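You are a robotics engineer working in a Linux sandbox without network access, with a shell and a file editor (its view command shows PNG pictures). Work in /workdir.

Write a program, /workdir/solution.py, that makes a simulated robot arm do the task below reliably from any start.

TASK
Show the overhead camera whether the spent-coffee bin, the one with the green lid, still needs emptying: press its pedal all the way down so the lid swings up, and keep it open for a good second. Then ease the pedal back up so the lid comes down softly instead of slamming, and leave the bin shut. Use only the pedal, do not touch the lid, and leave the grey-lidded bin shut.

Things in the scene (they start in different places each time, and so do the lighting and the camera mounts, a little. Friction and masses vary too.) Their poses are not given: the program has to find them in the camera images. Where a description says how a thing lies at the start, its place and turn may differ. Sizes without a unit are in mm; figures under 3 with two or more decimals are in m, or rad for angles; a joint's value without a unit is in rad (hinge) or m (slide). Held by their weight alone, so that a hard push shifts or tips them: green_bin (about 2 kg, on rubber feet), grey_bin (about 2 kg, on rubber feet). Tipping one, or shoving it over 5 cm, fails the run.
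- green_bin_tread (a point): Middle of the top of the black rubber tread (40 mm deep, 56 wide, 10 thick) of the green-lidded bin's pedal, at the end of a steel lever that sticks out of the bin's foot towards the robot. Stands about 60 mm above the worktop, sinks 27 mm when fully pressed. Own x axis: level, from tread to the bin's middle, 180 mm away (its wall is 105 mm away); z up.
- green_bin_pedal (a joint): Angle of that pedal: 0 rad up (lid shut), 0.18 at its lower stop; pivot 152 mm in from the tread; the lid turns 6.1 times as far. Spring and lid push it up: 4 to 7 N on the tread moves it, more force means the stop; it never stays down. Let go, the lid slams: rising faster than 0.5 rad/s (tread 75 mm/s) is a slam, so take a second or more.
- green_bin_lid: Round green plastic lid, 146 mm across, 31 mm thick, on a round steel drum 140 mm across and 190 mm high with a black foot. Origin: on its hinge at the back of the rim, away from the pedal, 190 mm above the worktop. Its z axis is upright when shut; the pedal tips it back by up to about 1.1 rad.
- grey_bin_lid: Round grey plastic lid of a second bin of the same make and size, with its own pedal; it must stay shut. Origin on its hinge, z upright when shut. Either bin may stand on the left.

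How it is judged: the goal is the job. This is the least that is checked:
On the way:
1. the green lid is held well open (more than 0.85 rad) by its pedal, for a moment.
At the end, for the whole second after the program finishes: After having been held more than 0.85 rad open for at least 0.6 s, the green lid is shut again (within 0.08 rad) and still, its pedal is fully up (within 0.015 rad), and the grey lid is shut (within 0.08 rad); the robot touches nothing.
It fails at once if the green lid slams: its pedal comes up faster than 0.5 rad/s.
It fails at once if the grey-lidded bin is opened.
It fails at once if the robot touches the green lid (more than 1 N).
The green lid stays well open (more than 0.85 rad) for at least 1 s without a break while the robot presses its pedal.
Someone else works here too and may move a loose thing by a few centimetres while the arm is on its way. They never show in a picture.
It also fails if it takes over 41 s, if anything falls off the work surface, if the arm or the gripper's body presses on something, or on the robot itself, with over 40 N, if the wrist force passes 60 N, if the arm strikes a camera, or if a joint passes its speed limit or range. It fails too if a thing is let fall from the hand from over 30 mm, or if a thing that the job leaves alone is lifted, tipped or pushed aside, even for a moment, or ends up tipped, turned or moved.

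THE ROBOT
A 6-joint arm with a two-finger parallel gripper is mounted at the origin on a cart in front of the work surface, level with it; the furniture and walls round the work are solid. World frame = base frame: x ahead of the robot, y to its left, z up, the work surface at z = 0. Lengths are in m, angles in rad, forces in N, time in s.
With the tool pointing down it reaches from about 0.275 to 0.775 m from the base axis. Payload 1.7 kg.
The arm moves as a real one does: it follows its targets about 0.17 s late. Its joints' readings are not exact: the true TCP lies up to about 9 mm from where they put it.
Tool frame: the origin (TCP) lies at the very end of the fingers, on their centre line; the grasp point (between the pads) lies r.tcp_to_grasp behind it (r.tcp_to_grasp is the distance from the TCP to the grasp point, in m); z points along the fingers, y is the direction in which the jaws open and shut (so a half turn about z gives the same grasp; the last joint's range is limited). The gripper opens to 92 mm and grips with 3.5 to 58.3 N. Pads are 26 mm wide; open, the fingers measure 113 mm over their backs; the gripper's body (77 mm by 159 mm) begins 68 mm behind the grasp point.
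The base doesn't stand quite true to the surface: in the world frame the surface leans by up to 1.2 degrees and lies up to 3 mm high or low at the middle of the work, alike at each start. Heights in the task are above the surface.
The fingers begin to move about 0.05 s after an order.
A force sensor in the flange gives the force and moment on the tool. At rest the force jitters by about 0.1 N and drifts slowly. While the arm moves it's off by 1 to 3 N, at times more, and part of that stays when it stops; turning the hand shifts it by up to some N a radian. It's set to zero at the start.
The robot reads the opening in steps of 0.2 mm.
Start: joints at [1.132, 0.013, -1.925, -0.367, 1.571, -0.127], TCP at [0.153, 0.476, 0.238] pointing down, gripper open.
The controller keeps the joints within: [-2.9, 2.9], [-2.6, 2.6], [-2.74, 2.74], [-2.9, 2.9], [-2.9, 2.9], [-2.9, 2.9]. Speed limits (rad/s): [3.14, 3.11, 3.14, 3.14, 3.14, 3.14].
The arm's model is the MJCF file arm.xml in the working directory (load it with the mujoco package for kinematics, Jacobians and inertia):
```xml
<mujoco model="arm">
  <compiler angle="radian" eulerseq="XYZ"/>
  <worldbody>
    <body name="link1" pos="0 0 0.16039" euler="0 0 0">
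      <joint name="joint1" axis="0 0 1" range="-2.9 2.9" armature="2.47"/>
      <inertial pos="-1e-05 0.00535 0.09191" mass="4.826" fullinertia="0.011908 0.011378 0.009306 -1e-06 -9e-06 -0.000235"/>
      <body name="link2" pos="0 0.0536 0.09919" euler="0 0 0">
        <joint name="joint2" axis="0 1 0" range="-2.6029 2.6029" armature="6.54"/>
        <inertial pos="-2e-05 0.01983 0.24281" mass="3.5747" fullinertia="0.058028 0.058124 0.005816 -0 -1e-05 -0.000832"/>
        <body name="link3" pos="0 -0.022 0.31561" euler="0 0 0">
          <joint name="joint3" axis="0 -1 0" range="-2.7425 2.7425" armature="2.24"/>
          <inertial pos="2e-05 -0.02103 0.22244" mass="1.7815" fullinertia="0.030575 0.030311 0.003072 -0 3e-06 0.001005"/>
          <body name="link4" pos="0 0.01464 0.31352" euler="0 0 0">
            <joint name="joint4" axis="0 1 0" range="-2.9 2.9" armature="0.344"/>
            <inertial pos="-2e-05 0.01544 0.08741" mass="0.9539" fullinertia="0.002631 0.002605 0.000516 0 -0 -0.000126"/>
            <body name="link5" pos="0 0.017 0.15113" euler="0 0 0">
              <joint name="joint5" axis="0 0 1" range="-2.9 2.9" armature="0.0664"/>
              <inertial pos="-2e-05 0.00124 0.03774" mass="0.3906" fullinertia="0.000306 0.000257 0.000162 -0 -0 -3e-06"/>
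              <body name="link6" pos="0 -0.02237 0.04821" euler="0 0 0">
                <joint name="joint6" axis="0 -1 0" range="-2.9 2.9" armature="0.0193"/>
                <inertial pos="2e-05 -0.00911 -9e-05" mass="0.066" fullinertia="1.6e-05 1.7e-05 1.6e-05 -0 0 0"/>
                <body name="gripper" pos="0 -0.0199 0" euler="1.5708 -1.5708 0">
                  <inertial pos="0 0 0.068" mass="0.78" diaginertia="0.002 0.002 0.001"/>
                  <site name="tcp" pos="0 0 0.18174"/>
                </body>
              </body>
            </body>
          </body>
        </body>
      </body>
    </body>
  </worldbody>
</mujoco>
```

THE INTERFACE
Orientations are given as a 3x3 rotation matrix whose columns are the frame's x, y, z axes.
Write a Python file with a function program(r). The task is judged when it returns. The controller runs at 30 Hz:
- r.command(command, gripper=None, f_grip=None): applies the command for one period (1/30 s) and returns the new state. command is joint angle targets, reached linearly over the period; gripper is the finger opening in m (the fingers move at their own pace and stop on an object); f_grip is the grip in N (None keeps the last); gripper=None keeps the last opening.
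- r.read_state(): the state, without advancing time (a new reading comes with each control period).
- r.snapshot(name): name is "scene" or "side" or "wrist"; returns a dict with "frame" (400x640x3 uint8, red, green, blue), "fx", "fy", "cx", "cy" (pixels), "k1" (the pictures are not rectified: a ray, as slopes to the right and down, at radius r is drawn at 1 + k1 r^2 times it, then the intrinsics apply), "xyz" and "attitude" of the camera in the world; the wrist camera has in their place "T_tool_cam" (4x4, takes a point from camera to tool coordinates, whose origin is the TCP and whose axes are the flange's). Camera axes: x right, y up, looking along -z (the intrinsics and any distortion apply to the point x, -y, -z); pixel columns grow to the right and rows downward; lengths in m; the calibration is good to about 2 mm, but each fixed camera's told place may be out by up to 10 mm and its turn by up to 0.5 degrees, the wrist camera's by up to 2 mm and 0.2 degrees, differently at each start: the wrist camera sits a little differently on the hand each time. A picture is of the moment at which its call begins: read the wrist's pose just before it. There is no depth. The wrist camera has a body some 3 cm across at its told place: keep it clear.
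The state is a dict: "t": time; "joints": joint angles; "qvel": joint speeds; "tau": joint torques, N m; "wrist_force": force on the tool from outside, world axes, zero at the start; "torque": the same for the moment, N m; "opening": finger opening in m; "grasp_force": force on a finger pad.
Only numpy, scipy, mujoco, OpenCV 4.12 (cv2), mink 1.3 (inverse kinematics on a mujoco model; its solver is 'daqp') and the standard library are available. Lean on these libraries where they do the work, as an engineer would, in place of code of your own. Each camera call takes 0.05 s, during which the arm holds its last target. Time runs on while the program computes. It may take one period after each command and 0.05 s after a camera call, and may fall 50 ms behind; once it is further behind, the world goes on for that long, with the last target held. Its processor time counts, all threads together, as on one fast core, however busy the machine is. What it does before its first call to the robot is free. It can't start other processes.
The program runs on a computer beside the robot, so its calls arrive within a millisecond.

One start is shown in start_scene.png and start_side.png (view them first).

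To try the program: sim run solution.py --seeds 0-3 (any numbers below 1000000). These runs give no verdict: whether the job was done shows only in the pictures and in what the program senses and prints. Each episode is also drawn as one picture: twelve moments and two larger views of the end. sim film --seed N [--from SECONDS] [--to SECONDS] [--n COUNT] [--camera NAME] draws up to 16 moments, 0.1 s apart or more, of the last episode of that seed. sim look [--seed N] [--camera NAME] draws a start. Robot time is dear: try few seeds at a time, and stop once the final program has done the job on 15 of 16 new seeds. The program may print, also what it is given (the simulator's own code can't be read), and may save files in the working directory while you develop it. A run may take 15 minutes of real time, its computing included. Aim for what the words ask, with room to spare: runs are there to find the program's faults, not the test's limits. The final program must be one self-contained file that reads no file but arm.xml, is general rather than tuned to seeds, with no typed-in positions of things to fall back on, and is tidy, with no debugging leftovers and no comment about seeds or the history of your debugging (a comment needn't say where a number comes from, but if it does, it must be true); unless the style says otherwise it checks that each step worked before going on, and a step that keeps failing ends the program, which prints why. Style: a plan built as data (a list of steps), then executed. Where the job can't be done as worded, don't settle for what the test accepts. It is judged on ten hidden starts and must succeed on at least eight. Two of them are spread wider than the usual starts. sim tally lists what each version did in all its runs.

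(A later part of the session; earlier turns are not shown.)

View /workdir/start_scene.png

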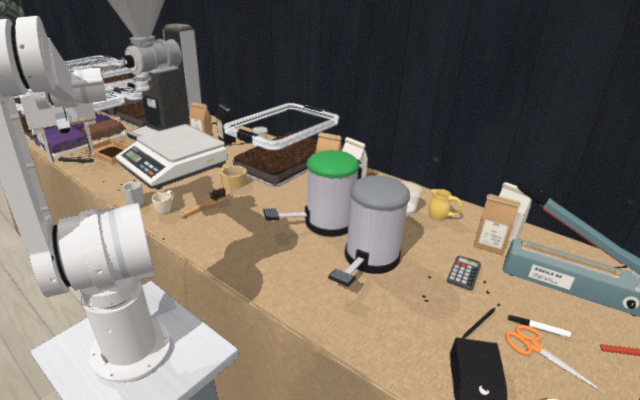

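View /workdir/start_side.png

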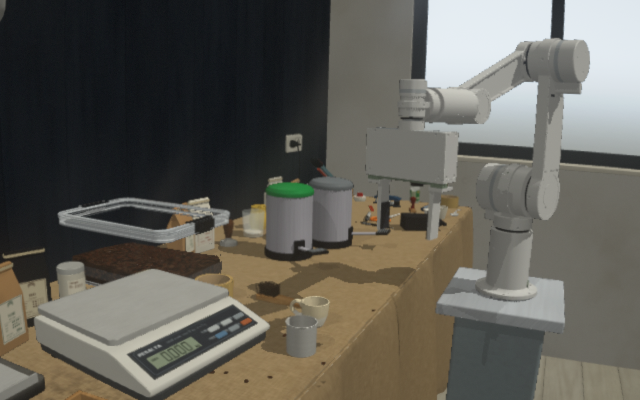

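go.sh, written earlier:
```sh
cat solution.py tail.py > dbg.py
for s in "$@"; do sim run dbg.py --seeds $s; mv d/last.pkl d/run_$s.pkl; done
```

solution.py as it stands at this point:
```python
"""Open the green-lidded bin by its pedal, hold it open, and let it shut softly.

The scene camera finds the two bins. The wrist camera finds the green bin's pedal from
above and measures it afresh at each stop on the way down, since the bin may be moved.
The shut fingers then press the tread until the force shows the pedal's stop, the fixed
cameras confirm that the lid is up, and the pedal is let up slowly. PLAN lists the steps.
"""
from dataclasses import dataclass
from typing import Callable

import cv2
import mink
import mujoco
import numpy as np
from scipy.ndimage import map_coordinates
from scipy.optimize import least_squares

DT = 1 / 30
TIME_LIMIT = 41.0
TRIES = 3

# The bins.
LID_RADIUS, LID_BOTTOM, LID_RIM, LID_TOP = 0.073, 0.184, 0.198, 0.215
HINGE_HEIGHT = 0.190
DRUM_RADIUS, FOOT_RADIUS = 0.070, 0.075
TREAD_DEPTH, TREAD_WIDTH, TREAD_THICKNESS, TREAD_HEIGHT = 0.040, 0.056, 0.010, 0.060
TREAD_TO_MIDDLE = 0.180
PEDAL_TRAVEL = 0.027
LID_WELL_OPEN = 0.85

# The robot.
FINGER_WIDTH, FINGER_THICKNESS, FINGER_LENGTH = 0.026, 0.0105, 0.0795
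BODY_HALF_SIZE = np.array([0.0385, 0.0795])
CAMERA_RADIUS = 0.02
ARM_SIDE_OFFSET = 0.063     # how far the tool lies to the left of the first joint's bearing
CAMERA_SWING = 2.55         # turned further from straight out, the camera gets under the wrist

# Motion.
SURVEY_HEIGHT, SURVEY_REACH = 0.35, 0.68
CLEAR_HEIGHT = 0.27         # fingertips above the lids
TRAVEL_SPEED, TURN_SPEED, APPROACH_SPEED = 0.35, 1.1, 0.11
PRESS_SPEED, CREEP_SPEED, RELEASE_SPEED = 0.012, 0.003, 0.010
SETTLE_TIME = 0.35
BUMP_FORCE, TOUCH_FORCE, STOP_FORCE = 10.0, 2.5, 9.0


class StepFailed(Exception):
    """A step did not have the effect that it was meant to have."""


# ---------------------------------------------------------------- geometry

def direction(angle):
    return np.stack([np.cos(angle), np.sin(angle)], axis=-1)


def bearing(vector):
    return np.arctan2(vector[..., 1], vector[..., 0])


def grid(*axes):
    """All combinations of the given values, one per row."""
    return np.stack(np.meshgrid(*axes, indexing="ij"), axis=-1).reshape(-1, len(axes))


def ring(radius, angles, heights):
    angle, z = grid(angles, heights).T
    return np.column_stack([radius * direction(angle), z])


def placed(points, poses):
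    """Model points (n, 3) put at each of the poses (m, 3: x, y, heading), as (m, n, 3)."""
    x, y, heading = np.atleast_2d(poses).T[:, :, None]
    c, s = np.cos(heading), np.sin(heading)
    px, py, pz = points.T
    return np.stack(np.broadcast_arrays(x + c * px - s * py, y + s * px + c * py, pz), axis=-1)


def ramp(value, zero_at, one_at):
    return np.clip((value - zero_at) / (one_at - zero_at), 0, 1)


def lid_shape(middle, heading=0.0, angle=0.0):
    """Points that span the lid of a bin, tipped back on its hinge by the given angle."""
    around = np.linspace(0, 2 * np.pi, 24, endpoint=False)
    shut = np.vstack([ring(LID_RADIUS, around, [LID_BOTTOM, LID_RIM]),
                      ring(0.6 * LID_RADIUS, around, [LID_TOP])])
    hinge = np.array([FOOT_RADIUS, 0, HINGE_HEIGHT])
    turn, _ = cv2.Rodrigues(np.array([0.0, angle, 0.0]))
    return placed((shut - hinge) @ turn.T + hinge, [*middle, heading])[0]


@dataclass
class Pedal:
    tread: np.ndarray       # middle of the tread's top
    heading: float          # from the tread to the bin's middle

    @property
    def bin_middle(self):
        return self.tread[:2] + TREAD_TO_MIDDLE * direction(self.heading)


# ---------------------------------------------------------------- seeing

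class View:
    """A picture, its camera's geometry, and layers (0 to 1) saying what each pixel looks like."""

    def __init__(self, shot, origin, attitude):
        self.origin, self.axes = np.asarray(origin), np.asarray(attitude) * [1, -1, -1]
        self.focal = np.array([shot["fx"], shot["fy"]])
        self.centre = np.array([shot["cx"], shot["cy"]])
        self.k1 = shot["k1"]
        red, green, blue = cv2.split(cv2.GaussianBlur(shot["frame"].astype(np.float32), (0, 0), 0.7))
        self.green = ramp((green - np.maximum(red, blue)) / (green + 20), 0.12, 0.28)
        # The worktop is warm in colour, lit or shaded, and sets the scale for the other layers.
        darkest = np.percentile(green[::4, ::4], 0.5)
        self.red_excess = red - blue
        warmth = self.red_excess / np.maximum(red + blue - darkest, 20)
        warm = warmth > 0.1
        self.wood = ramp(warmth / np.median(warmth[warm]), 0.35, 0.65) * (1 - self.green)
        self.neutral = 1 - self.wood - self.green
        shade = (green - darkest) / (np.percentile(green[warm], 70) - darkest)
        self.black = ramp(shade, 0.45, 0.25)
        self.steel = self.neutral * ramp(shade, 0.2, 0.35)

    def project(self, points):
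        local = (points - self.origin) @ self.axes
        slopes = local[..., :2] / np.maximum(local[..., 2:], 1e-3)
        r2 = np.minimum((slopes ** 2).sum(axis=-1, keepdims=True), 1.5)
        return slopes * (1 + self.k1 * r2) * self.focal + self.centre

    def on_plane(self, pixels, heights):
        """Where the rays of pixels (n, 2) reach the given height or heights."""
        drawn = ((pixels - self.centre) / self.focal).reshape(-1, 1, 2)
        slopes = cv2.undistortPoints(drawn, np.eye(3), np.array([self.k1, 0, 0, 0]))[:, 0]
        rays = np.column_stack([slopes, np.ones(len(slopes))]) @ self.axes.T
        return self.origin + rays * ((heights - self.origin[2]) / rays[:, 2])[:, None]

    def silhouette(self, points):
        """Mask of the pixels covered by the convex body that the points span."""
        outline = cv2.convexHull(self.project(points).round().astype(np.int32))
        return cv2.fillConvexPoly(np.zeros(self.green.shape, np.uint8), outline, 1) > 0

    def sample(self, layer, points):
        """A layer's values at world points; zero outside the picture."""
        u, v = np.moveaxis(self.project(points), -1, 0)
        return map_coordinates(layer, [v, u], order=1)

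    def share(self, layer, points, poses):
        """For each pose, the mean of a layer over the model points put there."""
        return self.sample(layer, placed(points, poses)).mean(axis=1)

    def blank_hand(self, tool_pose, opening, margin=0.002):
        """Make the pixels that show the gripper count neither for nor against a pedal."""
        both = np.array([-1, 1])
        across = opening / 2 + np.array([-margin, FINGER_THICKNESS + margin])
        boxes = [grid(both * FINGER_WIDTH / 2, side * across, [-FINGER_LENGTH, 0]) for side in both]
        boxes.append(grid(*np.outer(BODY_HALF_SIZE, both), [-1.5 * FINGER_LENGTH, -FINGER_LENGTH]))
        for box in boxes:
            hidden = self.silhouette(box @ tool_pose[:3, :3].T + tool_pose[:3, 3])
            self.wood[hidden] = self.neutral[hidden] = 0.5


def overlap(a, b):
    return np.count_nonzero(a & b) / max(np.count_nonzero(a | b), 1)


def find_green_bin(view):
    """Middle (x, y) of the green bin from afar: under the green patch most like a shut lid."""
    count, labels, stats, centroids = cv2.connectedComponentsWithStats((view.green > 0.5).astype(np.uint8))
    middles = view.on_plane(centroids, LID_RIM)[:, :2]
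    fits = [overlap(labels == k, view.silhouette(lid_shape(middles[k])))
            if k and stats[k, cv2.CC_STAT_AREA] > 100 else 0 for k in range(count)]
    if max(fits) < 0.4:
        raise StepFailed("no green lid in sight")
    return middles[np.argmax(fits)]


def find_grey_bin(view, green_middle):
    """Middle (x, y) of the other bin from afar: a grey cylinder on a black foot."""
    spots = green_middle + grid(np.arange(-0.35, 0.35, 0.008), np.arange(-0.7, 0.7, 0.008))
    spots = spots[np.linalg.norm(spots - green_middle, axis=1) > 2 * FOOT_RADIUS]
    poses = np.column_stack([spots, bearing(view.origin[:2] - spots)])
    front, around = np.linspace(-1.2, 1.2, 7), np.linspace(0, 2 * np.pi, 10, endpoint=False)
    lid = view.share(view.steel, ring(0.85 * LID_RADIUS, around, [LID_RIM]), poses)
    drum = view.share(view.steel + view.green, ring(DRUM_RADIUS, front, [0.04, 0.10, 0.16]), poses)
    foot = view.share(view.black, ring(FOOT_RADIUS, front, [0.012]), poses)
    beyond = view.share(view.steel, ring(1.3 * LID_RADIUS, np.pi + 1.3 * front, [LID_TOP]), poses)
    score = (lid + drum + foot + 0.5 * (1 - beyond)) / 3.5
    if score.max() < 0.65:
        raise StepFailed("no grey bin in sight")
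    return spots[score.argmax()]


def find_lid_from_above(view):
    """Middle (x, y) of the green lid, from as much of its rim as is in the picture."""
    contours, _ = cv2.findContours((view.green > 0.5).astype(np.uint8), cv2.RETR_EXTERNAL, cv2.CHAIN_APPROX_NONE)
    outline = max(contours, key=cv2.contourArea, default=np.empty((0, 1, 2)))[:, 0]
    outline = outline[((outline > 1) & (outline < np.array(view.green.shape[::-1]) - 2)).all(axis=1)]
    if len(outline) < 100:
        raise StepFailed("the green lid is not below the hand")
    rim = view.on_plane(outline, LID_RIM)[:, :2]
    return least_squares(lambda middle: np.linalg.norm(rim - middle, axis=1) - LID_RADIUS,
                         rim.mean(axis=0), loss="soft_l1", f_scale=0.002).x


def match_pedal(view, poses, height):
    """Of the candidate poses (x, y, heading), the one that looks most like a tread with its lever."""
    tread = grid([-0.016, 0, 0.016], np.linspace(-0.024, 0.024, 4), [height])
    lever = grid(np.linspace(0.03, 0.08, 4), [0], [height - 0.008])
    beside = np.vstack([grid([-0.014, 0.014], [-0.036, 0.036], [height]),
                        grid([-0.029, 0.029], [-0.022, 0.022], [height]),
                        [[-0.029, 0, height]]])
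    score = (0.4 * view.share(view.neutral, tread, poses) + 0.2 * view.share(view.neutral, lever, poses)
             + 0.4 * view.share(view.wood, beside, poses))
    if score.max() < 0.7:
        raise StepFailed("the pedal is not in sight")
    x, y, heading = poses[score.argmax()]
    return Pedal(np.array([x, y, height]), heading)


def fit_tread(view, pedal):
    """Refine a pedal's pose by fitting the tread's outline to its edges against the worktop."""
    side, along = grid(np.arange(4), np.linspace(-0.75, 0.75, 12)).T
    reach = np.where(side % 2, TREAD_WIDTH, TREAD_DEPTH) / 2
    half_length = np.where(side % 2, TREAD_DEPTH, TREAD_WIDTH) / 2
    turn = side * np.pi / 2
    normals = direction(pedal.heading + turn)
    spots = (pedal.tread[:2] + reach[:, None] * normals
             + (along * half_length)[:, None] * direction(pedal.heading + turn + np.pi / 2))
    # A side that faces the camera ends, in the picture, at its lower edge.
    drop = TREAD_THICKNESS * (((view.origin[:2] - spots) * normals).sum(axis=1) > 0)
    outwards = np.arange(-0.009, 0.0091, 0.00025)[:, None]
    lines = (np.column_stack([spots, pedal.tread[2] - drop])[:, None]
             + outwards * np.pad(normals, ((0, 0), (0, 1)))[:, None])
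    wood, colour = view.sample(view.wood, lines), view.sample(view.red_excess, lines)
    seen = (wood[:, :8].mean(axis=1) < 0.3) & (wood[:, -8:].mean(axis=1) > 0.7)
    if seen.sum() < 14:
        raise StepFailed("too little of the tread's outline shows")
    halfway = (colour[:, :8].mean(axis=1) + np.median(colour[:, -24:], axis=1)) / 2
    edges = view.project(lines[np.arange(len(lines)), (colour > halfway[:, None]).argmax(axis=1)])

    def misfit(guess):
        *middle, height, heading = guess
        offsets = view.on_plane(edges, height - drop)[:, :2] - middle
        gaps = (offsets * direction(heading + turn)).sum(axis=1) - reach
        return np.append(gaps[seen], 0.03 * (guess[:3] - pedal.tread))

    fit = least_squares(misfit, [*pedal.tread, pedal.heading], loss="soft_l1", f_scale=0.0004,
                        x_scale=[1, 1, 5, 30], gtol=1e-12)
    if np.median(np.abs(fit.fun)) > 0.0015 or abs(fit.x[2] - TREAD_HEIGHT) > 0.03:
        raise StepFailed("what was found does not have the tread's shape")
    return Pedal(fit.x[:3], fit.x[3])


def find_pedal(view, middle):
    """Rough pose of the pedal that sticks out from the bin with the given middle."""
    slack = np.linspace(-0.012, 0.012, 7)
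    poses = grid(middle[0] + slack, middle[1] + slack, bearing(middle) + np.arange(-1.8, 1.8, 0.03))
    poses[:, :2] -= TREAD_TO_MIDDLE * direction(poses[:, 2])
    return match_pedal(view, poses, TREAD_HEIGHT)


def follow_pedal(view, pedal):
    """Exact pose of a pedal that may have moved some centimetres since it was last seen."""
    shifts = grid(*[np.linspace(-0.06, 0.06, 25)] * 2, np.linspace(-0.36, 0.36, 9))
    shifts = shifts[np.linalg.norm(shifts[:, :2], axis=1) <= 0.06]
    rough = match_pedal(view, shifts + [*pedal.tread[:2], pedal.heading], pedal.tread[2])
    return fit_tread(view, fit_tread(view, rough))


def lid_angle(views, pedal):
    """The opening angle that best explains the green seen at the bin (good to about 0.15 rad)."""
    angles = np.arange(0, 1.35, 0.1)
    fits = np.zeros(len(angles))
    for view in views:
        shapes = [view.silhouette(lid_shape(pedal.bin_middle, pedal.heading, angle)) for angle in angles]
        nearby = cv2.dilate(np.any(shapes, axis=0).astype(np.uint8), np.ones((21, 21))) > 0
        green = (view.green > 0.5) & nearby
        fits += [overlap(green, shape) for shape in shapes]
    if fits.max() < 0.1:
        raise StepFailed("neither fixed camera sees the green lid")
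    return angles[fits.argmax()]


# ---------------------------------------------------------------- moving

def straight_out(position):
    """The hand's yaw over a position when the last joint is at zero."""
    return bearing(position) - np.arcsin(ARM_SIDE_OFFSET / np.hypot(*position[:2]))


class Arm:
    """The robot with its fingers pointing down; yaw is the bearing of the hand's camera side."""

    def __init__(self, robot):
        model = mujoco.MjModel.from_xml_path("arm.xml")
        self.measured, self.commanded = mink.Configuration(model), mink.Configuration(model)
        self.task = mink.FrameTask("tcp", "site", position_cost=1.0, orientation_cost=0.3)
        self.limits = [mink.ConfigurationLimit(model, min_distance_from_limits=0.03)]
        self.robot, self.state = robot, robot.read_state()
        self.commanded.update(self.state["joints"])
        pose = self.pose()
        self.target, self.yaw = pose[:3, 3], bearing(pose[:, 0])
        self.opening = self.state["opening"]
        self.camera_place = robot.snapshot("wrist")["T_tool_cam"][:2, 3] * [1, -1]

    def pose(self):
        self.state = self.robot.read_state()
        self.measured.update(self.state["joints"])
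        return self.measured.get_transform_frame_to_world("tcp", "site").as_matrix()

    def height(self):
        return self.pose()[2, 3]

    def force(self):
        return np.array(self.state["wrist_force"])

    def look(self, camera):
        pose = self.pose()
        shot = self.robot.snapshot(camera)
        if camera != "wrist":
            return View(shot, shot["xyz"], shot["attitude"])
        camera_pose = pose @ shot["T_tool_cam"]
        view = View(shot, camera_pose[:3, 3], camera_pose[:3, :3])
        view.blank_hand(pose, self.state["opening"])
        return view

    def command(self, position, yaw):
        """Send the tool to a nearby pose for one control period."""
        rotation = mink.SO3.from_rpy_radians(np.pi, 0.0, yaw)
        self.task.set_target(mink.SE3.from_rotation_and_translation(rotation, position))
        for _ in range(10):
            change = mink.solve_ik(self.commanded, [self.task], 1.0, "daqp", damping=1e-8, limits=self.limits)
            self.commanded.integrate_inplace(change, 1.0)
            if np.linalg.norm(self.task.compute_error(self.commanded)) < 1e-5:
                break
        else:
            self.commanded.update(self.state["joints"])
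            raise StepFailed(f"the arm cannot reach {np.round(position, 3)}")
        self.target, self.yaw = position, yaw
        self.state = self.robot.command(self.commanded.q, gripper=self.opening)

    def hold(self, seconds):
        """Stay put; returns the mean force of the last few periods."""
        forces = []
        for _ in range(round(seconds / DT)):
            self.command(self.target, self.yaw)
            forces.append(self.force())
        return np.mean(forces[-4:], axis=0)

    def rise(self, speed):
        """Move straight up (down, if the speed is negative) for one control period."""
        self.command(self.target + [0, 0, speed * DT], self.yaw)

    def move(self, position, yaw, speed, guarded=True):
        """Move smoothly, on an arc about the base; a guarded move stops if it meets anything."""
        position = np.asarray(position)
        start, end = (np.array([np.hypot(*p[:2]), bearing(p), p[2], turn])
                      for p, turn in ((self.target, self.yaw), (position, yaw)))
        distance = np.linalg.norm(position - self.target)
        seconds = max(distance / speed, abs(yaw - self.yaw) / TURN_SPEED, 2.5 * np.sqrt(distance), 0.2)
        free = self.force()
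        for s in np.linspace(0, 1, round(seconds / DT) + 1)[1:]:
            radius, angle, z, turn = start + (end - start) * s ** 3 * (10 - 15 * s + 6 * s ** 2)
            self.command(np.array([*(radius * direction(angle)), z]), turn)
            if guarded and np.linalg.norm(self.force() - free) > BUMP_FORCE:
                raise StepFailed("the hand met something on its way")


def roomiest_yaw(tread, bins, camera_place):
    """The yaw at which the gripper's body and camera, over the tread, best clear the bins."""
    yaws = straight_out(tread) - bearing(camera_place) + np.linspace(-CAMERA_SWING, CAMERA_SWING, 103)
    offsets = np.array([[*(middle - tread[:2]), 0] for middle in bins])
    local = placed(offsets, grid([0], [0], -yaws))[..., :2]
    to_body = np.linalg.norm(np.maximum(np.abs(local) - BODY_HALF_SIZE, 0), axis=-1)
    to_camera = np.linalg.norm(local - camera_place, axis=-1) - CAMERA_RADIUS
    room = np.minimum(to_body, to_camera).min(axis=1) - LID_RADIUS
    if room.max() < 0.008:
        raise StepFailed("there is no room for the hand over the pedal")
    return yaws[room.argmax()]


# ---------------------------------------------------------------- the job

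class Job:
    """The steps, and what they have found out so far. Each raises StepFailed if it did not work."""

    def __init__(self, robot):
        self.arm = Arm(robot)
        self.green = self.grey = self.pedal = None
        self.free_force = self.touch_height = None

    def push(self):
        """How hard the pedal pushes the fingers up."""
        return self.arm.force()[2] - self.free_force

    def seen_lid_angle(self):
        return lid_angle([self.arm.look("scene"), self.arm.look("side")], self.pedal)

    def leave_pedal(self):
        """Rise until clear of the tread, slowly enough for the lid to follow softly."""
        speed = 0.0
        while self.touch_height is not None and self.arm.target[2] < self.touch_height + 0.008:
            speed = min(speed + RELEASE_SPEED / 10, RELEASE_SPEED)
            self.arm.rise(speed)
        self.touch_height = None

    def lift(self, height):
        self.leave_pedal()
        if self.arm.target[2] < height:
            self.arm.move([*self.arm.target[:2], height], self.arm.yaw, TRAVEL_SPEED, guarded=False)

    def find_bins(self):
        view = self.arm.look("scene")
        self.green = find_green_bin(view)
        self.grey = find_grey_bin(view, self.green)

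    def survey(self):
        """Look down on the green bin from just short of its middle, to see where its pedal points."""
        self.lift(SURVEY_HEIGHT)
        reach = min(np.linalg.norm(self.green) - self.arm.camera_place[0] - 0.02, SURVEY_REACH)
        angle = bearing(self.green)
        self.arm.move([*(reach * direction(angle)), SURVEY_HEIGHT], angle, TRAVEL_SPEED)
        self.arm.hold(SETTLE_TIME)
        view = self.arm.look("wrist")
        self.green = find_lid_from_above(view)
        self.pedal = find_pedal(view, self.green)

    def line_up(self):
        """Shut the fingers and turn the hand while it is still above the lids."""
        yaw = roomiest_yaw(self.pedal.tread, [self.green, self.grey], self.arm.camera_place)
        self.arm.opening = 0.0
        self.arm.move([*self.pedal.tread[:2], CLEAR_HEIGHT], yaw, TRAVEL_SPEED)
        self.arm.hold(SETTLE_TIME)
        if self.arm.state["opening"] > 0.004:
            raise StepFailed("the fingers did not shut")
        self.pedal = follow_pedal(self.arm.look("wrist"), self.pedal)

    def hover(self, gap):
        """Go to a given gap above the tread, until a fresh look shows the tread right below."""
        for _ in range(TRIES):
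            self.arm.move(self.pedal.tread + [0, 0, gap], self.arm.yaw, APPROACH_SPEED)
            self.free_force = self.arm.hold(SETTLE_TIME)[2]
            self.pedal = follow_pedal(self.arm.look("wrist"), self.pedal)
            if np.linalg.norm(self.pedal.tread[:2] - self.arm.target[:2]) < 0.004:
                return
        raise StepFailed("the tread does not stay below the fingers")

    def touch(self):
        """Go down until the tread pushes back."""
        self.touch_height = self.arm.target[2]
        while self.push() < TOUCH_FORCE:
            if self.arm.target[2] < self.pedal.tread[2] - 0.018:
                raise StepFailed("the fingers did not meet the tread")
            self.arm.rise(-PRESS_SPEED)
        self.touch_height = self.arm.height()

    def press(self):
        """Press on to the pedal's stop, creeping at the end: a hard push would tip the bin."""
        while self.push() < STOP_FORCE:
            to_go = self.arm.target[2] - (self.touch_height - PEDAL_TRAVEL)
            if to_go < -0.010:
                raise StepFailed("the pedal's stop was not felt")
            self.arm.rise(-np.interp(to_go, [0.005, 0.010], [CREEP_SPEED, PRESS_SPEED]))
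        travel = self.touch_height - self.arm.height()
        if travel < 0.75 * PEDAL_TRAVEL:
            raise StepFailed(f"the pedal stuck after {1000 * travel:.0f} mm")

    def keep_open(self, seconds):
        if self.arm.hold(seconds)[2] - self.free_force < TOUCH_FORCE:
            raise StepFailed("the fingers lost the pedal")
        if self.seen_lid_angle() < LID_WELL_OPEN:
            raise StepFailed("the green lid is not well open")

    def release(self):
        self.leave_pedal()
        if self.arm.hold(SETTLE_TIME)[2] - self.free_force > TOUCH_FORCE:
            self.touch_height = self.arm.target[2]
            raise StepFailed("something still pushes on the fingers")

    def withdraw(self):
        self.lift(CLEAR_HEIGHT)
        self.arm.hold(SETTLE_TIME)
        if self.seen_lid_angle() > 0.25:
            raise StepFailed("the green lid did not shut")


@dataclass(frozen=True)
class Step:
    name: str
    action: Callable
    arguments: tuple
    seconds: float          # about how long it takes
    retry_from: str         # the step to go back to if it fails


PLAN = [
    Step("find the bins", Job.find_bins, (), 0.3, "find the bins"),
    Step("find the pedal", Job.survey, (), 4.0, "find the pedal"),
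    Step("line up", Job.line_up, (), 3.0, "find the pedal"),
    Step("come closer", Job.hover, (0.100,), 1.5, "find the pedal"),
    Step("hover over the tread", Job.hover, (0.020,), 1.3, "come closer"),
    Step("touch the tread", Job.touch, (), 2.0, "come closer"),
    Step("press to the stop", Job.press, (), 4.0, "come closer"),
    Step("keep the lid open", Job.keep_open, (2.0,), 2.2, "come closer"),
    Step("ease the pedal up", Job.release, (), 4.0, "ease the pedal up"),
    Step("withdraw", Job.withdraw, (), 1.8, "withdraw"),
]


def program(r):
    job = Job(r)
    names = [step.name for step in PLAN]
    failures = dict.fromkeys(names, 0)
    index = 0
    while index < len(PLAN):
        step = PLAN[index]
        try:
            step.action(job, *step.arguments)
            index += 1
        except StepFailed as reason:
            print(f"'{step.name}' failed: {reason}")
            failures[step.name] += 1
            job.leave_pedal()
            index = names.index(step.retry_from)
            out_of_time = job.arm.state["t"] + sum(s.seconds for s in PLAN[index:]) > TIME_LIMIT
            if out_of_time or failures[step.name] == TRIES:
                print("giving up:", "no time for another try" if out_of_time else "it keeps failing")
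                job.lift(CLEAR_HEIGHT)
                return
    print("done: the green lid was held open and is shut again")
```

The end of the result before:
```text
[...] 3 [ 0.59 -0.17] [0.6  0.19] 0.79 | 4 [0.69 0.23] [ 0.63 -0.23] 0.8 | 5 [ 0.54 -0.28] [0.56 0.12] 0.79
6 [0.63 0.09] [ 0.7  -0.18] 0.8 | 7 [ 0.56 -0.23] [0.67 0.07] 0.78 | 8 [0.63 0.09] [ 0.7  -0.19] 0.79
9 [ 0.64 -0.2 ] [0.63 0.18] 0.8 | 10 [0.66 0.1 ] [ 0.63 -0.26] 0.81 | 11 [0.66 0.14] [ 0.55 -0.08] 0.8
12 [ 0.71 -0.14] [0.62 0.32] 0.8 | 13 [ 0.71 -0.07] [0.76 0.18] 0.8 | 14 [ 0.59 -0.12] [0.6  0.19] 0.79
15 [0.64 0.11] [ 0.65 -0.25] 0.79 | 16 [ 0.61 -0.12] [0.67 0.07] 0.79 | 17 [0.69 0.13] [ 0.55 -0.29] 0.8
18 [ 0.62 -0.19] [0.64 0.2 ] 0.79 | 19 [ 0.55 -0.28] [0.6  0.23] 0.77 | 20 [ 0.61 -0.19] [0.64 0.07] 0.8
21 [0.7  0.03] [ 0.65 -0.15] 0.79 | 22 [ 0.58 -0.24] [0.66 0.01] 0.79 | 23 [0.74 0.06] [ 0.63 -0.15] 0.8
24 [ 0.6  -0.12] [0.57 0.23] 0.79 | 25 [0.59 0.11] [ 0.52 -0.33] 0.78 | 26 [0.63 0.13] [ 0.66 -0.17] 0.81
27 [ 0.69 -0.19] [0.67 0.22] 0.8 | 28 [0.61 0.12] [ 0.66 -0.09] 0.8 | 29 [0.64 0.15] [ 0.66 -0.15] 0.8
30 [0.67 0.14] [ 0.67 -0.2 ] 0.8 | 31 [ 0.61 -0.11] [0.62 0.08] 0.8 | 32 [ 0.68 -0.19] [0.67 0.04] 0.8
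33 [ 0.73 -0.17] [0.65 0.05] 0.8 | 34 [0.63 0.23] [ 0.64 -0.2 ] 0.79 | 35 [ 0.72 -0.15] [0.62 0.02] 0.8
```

```bash
cd /workdir; sed -i 's/0.073, 0.184, 0.198, 0.215/0.073, 0.190, 0.204, 0.221/' solution.py; sh go.sh 11 14
cat > plot.py <<'E'
import sys,pickle,numpy as np,cv2
rows=[]
for s in sys.argv[1:]:
    LOG,TR=pickle.load(open(f'd/run_{s}.pkl','rb'))
    T=np.array([t[1:] for t in TR if t[0].split()[0] in('touch','press','keep','ease')])
    im=np.full((400,700,3),255,np.uint8)
    if len(T):
        x=(T[:,0]-T[0,0])*50
        for f in range(0,16,2): cv2.line(im,(0,370-f*24),(700,370-f*24),(220,)*3);cv2.putText(im,str(f),(0,370-f*24),0,.4,(0,0,0))
        for y,c in((370-(T[:,5]-T[0,5])*24,(0,0,255)),(370-np.linalg.norm(T[:,3:5]-T[0,3:5],axis=1)*24,(0,160,0)),(20+(T[0,1]-T[:,1])*6000,(200,200,0)),(20+(T[0,1]-T[:,2])*6000,(255,0,0))):
            cv2.polylines(im,[np.c_[x,y].astype(np.int32)],False,c)
    cv2.putText(im,s,(300,20),0,.7,(0,0,0))
    P=[l[2]['frame'][...,::-1] for l in LOG if l[0].startswith('keep')][-2:] or [l[2]['frame'][...,::-1] for l in LOG[-2:]]
    rows.append(np.hstack([im]+P))
cv2.imwrite('m.png',np.vstack(rows))
E
python plot.py 11 14
```

View /workdir/m.png

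```text
seed 11: ran (22.58 s, 0.05 s of it while the program computed)
  peaks (forces smoothed over 0.04 s; joint_speed as a share of its limit): {'wrist_N': 14.13, 'joint_speed': 0.56}
  printed:
    0.1 find the bins [0.5728 0.0993] [ 0.5108 -0.0967]
    3.1 find the pedal [0.6068 0.1186] [0.4552 0.2091 0.06  ] -0.53
    5.7 line up [0.4618 0.2127 0.0446] -0.541
    7.2 come closer [0.4608 0.2125 0.054 ] -0.549
    8.3 hover over the tread [0.4608 0.2124 0.0567] -0.556
    9.4 touch the tread 0.0624 [ 0.31  0.43 -2.13 -0.98  1.57 -2.28]
    13.5 press to the stop 0.0272 9.5
       lid 1.0
    15.6 keep the lid open 10.2
    19.8 ease the pedal up -0.3
       lid 0.0
    21.2 withdraw
    done: the green lid was held open and is shut again
seed 11 drawn, picture: /workdir/pics/film_6_11.png
1 run
seed 14: ran (24.5 s, 0.05 s of it while the program computed)
  peaks (forces smoothed over 0.04 s; joint_speed as a share of its limit): {'wrist_N': 1.04, 'joint_speed': 0.56}
  printed:
    0.1 find the bins [ 0.574  -0.1304] [0.592  0.1856]
    3.4 find the pedal [ 0.579 -0.141] [ 0.4194 -0.2283  0.06  ] 0.48
    5.9 line up [ 0.4249 -0.2241  0.0571] 0.48
    'come closer' failed: the tread does not stay below the fingers
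    12.5 find the pedal [ 0.5788 -0.1407] [ 0.4178 -0.2288  0.06  ] 0.51
    15.1 line up [ 0.4248 -0.2241  0.0581] 0.489
    16.5 come closer [ 0.4244 -0.2239  0.0629] 0.496
    'hover over the tread' failed: the pedal is not in sight
    18.7 come closer [ 0.4246 -0.2239  0.0623] 0.498
    'hover over the tread' failed: the pedal is not in sight
    21.0 come closer [ 0.4245 -0.2239  0.0627] 0.496
    'hover over the tread' failed: the pedal is not in sight
    giving up: it keeps failing
seed 14 drawn, picture: /workdir/pics/film_7_14.png
1 run
```

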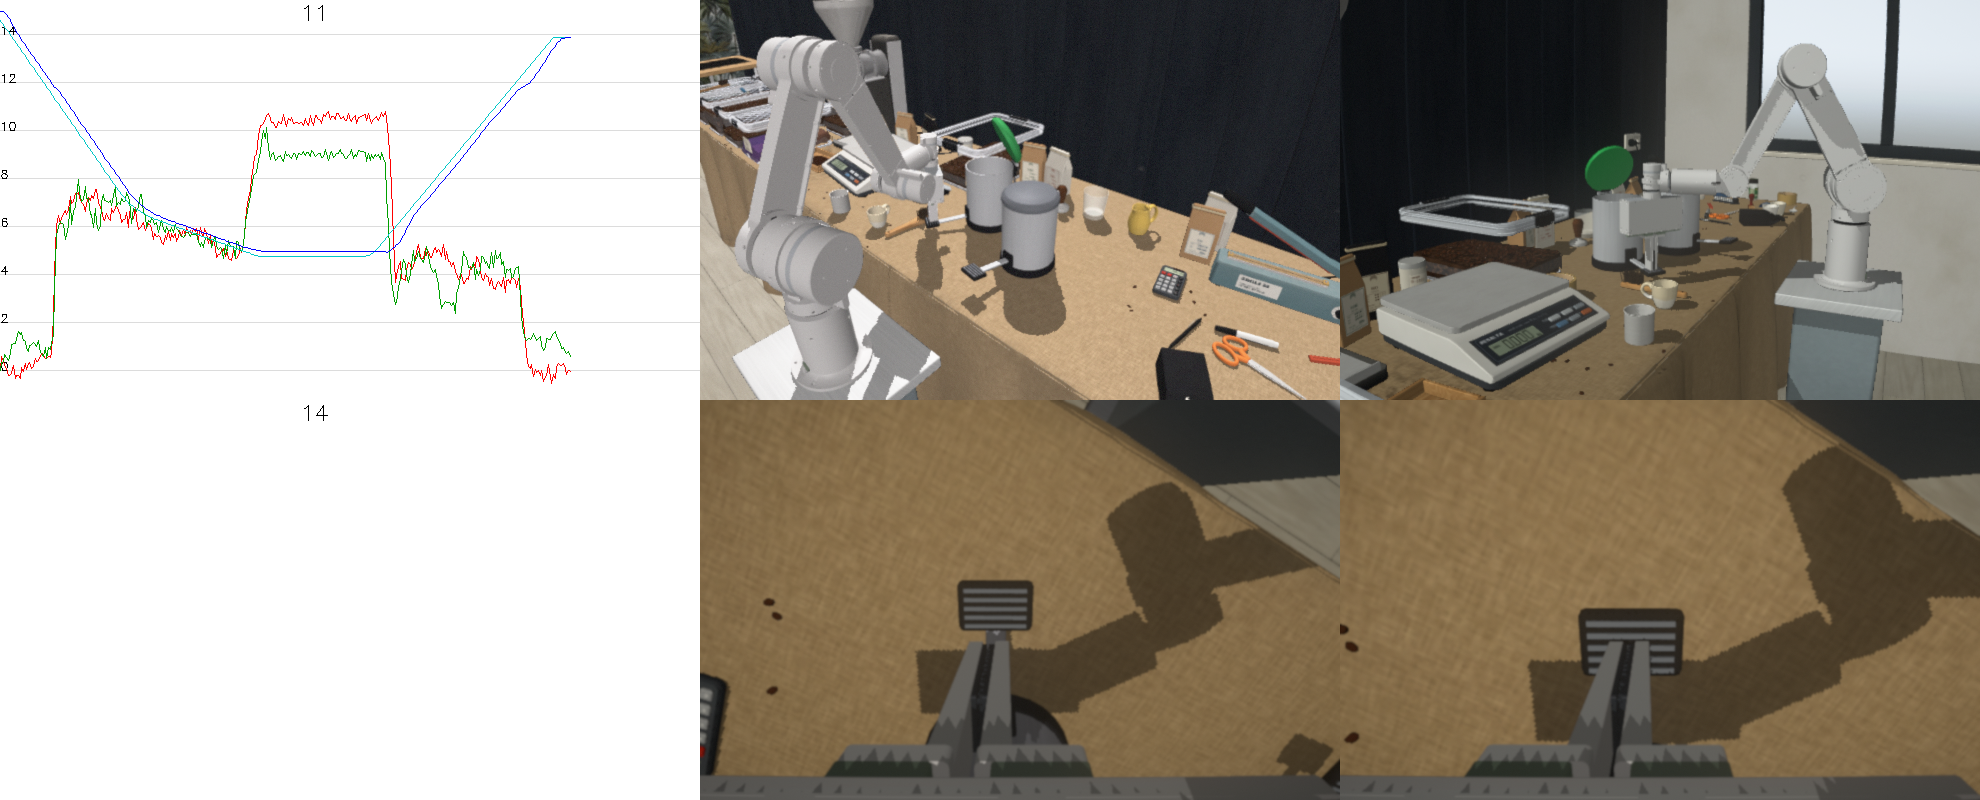

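```bash
cd /workdir; cat > t3.py <<'E'
import pickle,numpy as np,cv2
np.set_printoptions(precision=2,suppress=True,linewidth=200)
LOG,TR=pickle.load(open('d/run_11.pkl','rb'))
h=-.556;u=np.array([np.cos(h),np.sin(h)]);v=np.array([-u[1],u[0]])
T=np.array([t[1:] for t in TR if t[0].split()[0] in('touch','press','keep','ease')]);F=T[:,3:]-T[0,3:]
print(np.c_[T[:,0],T[:,1]*1e3,T[:,2]*1e3,F[:,:2]@u,F[:,:2]@v,F[:,2]][np.r_[28:50:2,50:170:6,220:330:8]])
for s in (11,14):
    LOG,TR=pickle.load(open(f'd/run_{s}.pkl','rb'))
    f=[l for l in LOG if l[1]=='wrist'][-1][2]['frame']
    print(f[202:226,290].T); print(f[268,225:262:2].T);print(f[290,290],f[150,520],f[20,600],f[360,220],np.percentile(f.reshape(-1,3),.5,axis=0),f.mean((0,1)))
E
python t3.py
```

```text
[[ 9.28 62.4  64.3  -0.43  0.24  0.53]
 [ 9.35 61.6  63.5  -0.68  0.48  0.5 ]
 [ 9.42 60.8  62.72 -1.42  0.08  2.17]
 [ 9.48 60.   62.12 -5.22 -1.98  6.  ]
 [ 9.55 59.2  61.46 -5.92 -1.83  6.09]
 [ 9.62 58.4  60.68 -5.78 -1.89  6.48]
 [ 9.68 57.6  59.89 -5.42 -1.38  6.47]
 [ 9.75 56.8  59.08 -7.   -0.93  7.24]
 [ 9.82 56.   58.27 -6.5  -1.05  7.03]
 [ 9.88 55.2  57.47 -7.06 -1.49  7.3 ]
 [ 9.95 54.4  56.67 -7.15 -1.92  7.19]
 [10.02 53.6  55.87 -6.95 -1.46  6.9 ]
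 [10.22 51.2  53.44 -5.91 -0.73  7.14]
 [10.42 48.8  51.02 -7.31 -0.12  6.28]
 [10.62 46.4  48.64 -7.16 -1.23  6.57]
 [10.82 44.11 46.22 -6.93 -1.13  6.28]
 [11.02 42.45 44.06 -6.51 -1.68  6.32]
 [11.22 41.3  42.44 -6.43 -1.25  6.13]
 [11.42 40.51 41.33 -6.15 -0.91  5.42]
 [11.62 39.9  40.59 -5.83 -0.52  5.23]
 [11.82 39.3  39.98 -5.69 -0.69  5.52]
 [12.02 38.7  39.37 -5.51 -0.59  5.86]
 [12.22 38.1  38.76 -5.58 -0.89  5.91]
 [12.42 37.5  38.16 -5.05 -0.77  5.54]
 [12.62 36.9  37.57 -5.27 -1.25  5.38]
 [12.82 36.3  36.96 -4.57 -0.91  5.08]
 [13.02 35.7  36.35 -5.13 -0.53  4.96]
 [13.22 35.1  35.76 -5.17 -0.76  5.21]
 [13.42 34.5  35.35 -7.7  -2.49  8.51]
 [13.62 34.2  35.06 -9.75 -2.05 10.27]
 [13.82 34.2  34.99 -8.67 -2.62 10.33]
 [15.78 34.7  34.98 -8.64 -2.44 10.26]
 [16.05 37.03 34.97 -8.41 -1.82 10.77]
 [16.32 39.7  36.42 -1.5   3.11  4.33]
 [16.58 42.37 40.35 -2.21  3.82  4.17]
 [16.85 45.03 43.27 -2.93  3.88  5.05]
 [17.12 47.7  45.89 -1.42  3.31  5.04]
 [17.38 50.37 48.53 -0.21  2.69  4.31]
 [17.65 53.03 51.22  2.6   4.    3.6 ]
 [17.92 55.7  54.1   3.17  2.31  4.62]
 [18.18 58.37 56.79  4.68  1.44  3.8 ]
 [18.45 61.03 59.41  3.73  0.98  3.21]
 [18.72 63.7  62.01  4.08  1.45  3.79]
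 [18.98 66.37 63.53 -1.23  0.51  0.23]
 [19.25 69.03 66.76 -0.53  0.76 -0.29]]
[[164 158 153 149 143 128  93  51  25  20  23  24  27  28  29  28  29  29  36  65  92 102 103 102]
 [135 130 124 120 116 103  76  42  23  19  22  24  25  28  28  28  27  27  36  65  93 104 105 104]
 [ 93  90  85  82  78  70  52  30  20  18  21  24  26  28  28  28  27  27  38  68  95 107 109 106]]
[[110  95  95  94  96  97  92  54  23  24  32  43  45  45  44  44  45  67  84]
 [ 90  77  76  76  78  79  75  44  21  23  32  44  45  45  43  44  46  66  83]
 [ 62  52  51  52  54  54  52  32  21  24  33  46  47  47  47  47  47  65  80]]
[83 82 79] [159 131  91] [138 112  76] [64 66 61] [21. 19. 16.] [123.25 101.72  71.93]
[[141 142 142 142 139 125  89  55  44  44  43  44  44  43  45  44  43  45  54  74  92 100 100  99]
 [116 117 117 118 115 102  74  46  38  38  37  36  39  37  39  39  38  41  52  73  92 100 101 100]
 [ 79  80  80  80  79  70  51  34  30  31  30  30  31  30  33  33  32  36  48  71  91  99 100  99]]
[[ 73  75  75  74  74  73  72  72  61  36  35  38  66  74  73  73  76  94 100]
 [ 60  62  62  61  61  59  59  59  51  31  31  35  65  74  73  74  76  92  98]
 [ 41  42  43  41  40  42  39  40  35  26  26  30  64  74  73  74  74  88  94]]
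[97 96 92] [74 61 40] [34 36 35] [90 90 85] [34. 34. 30.] [112.16  93.88  66.67]
```

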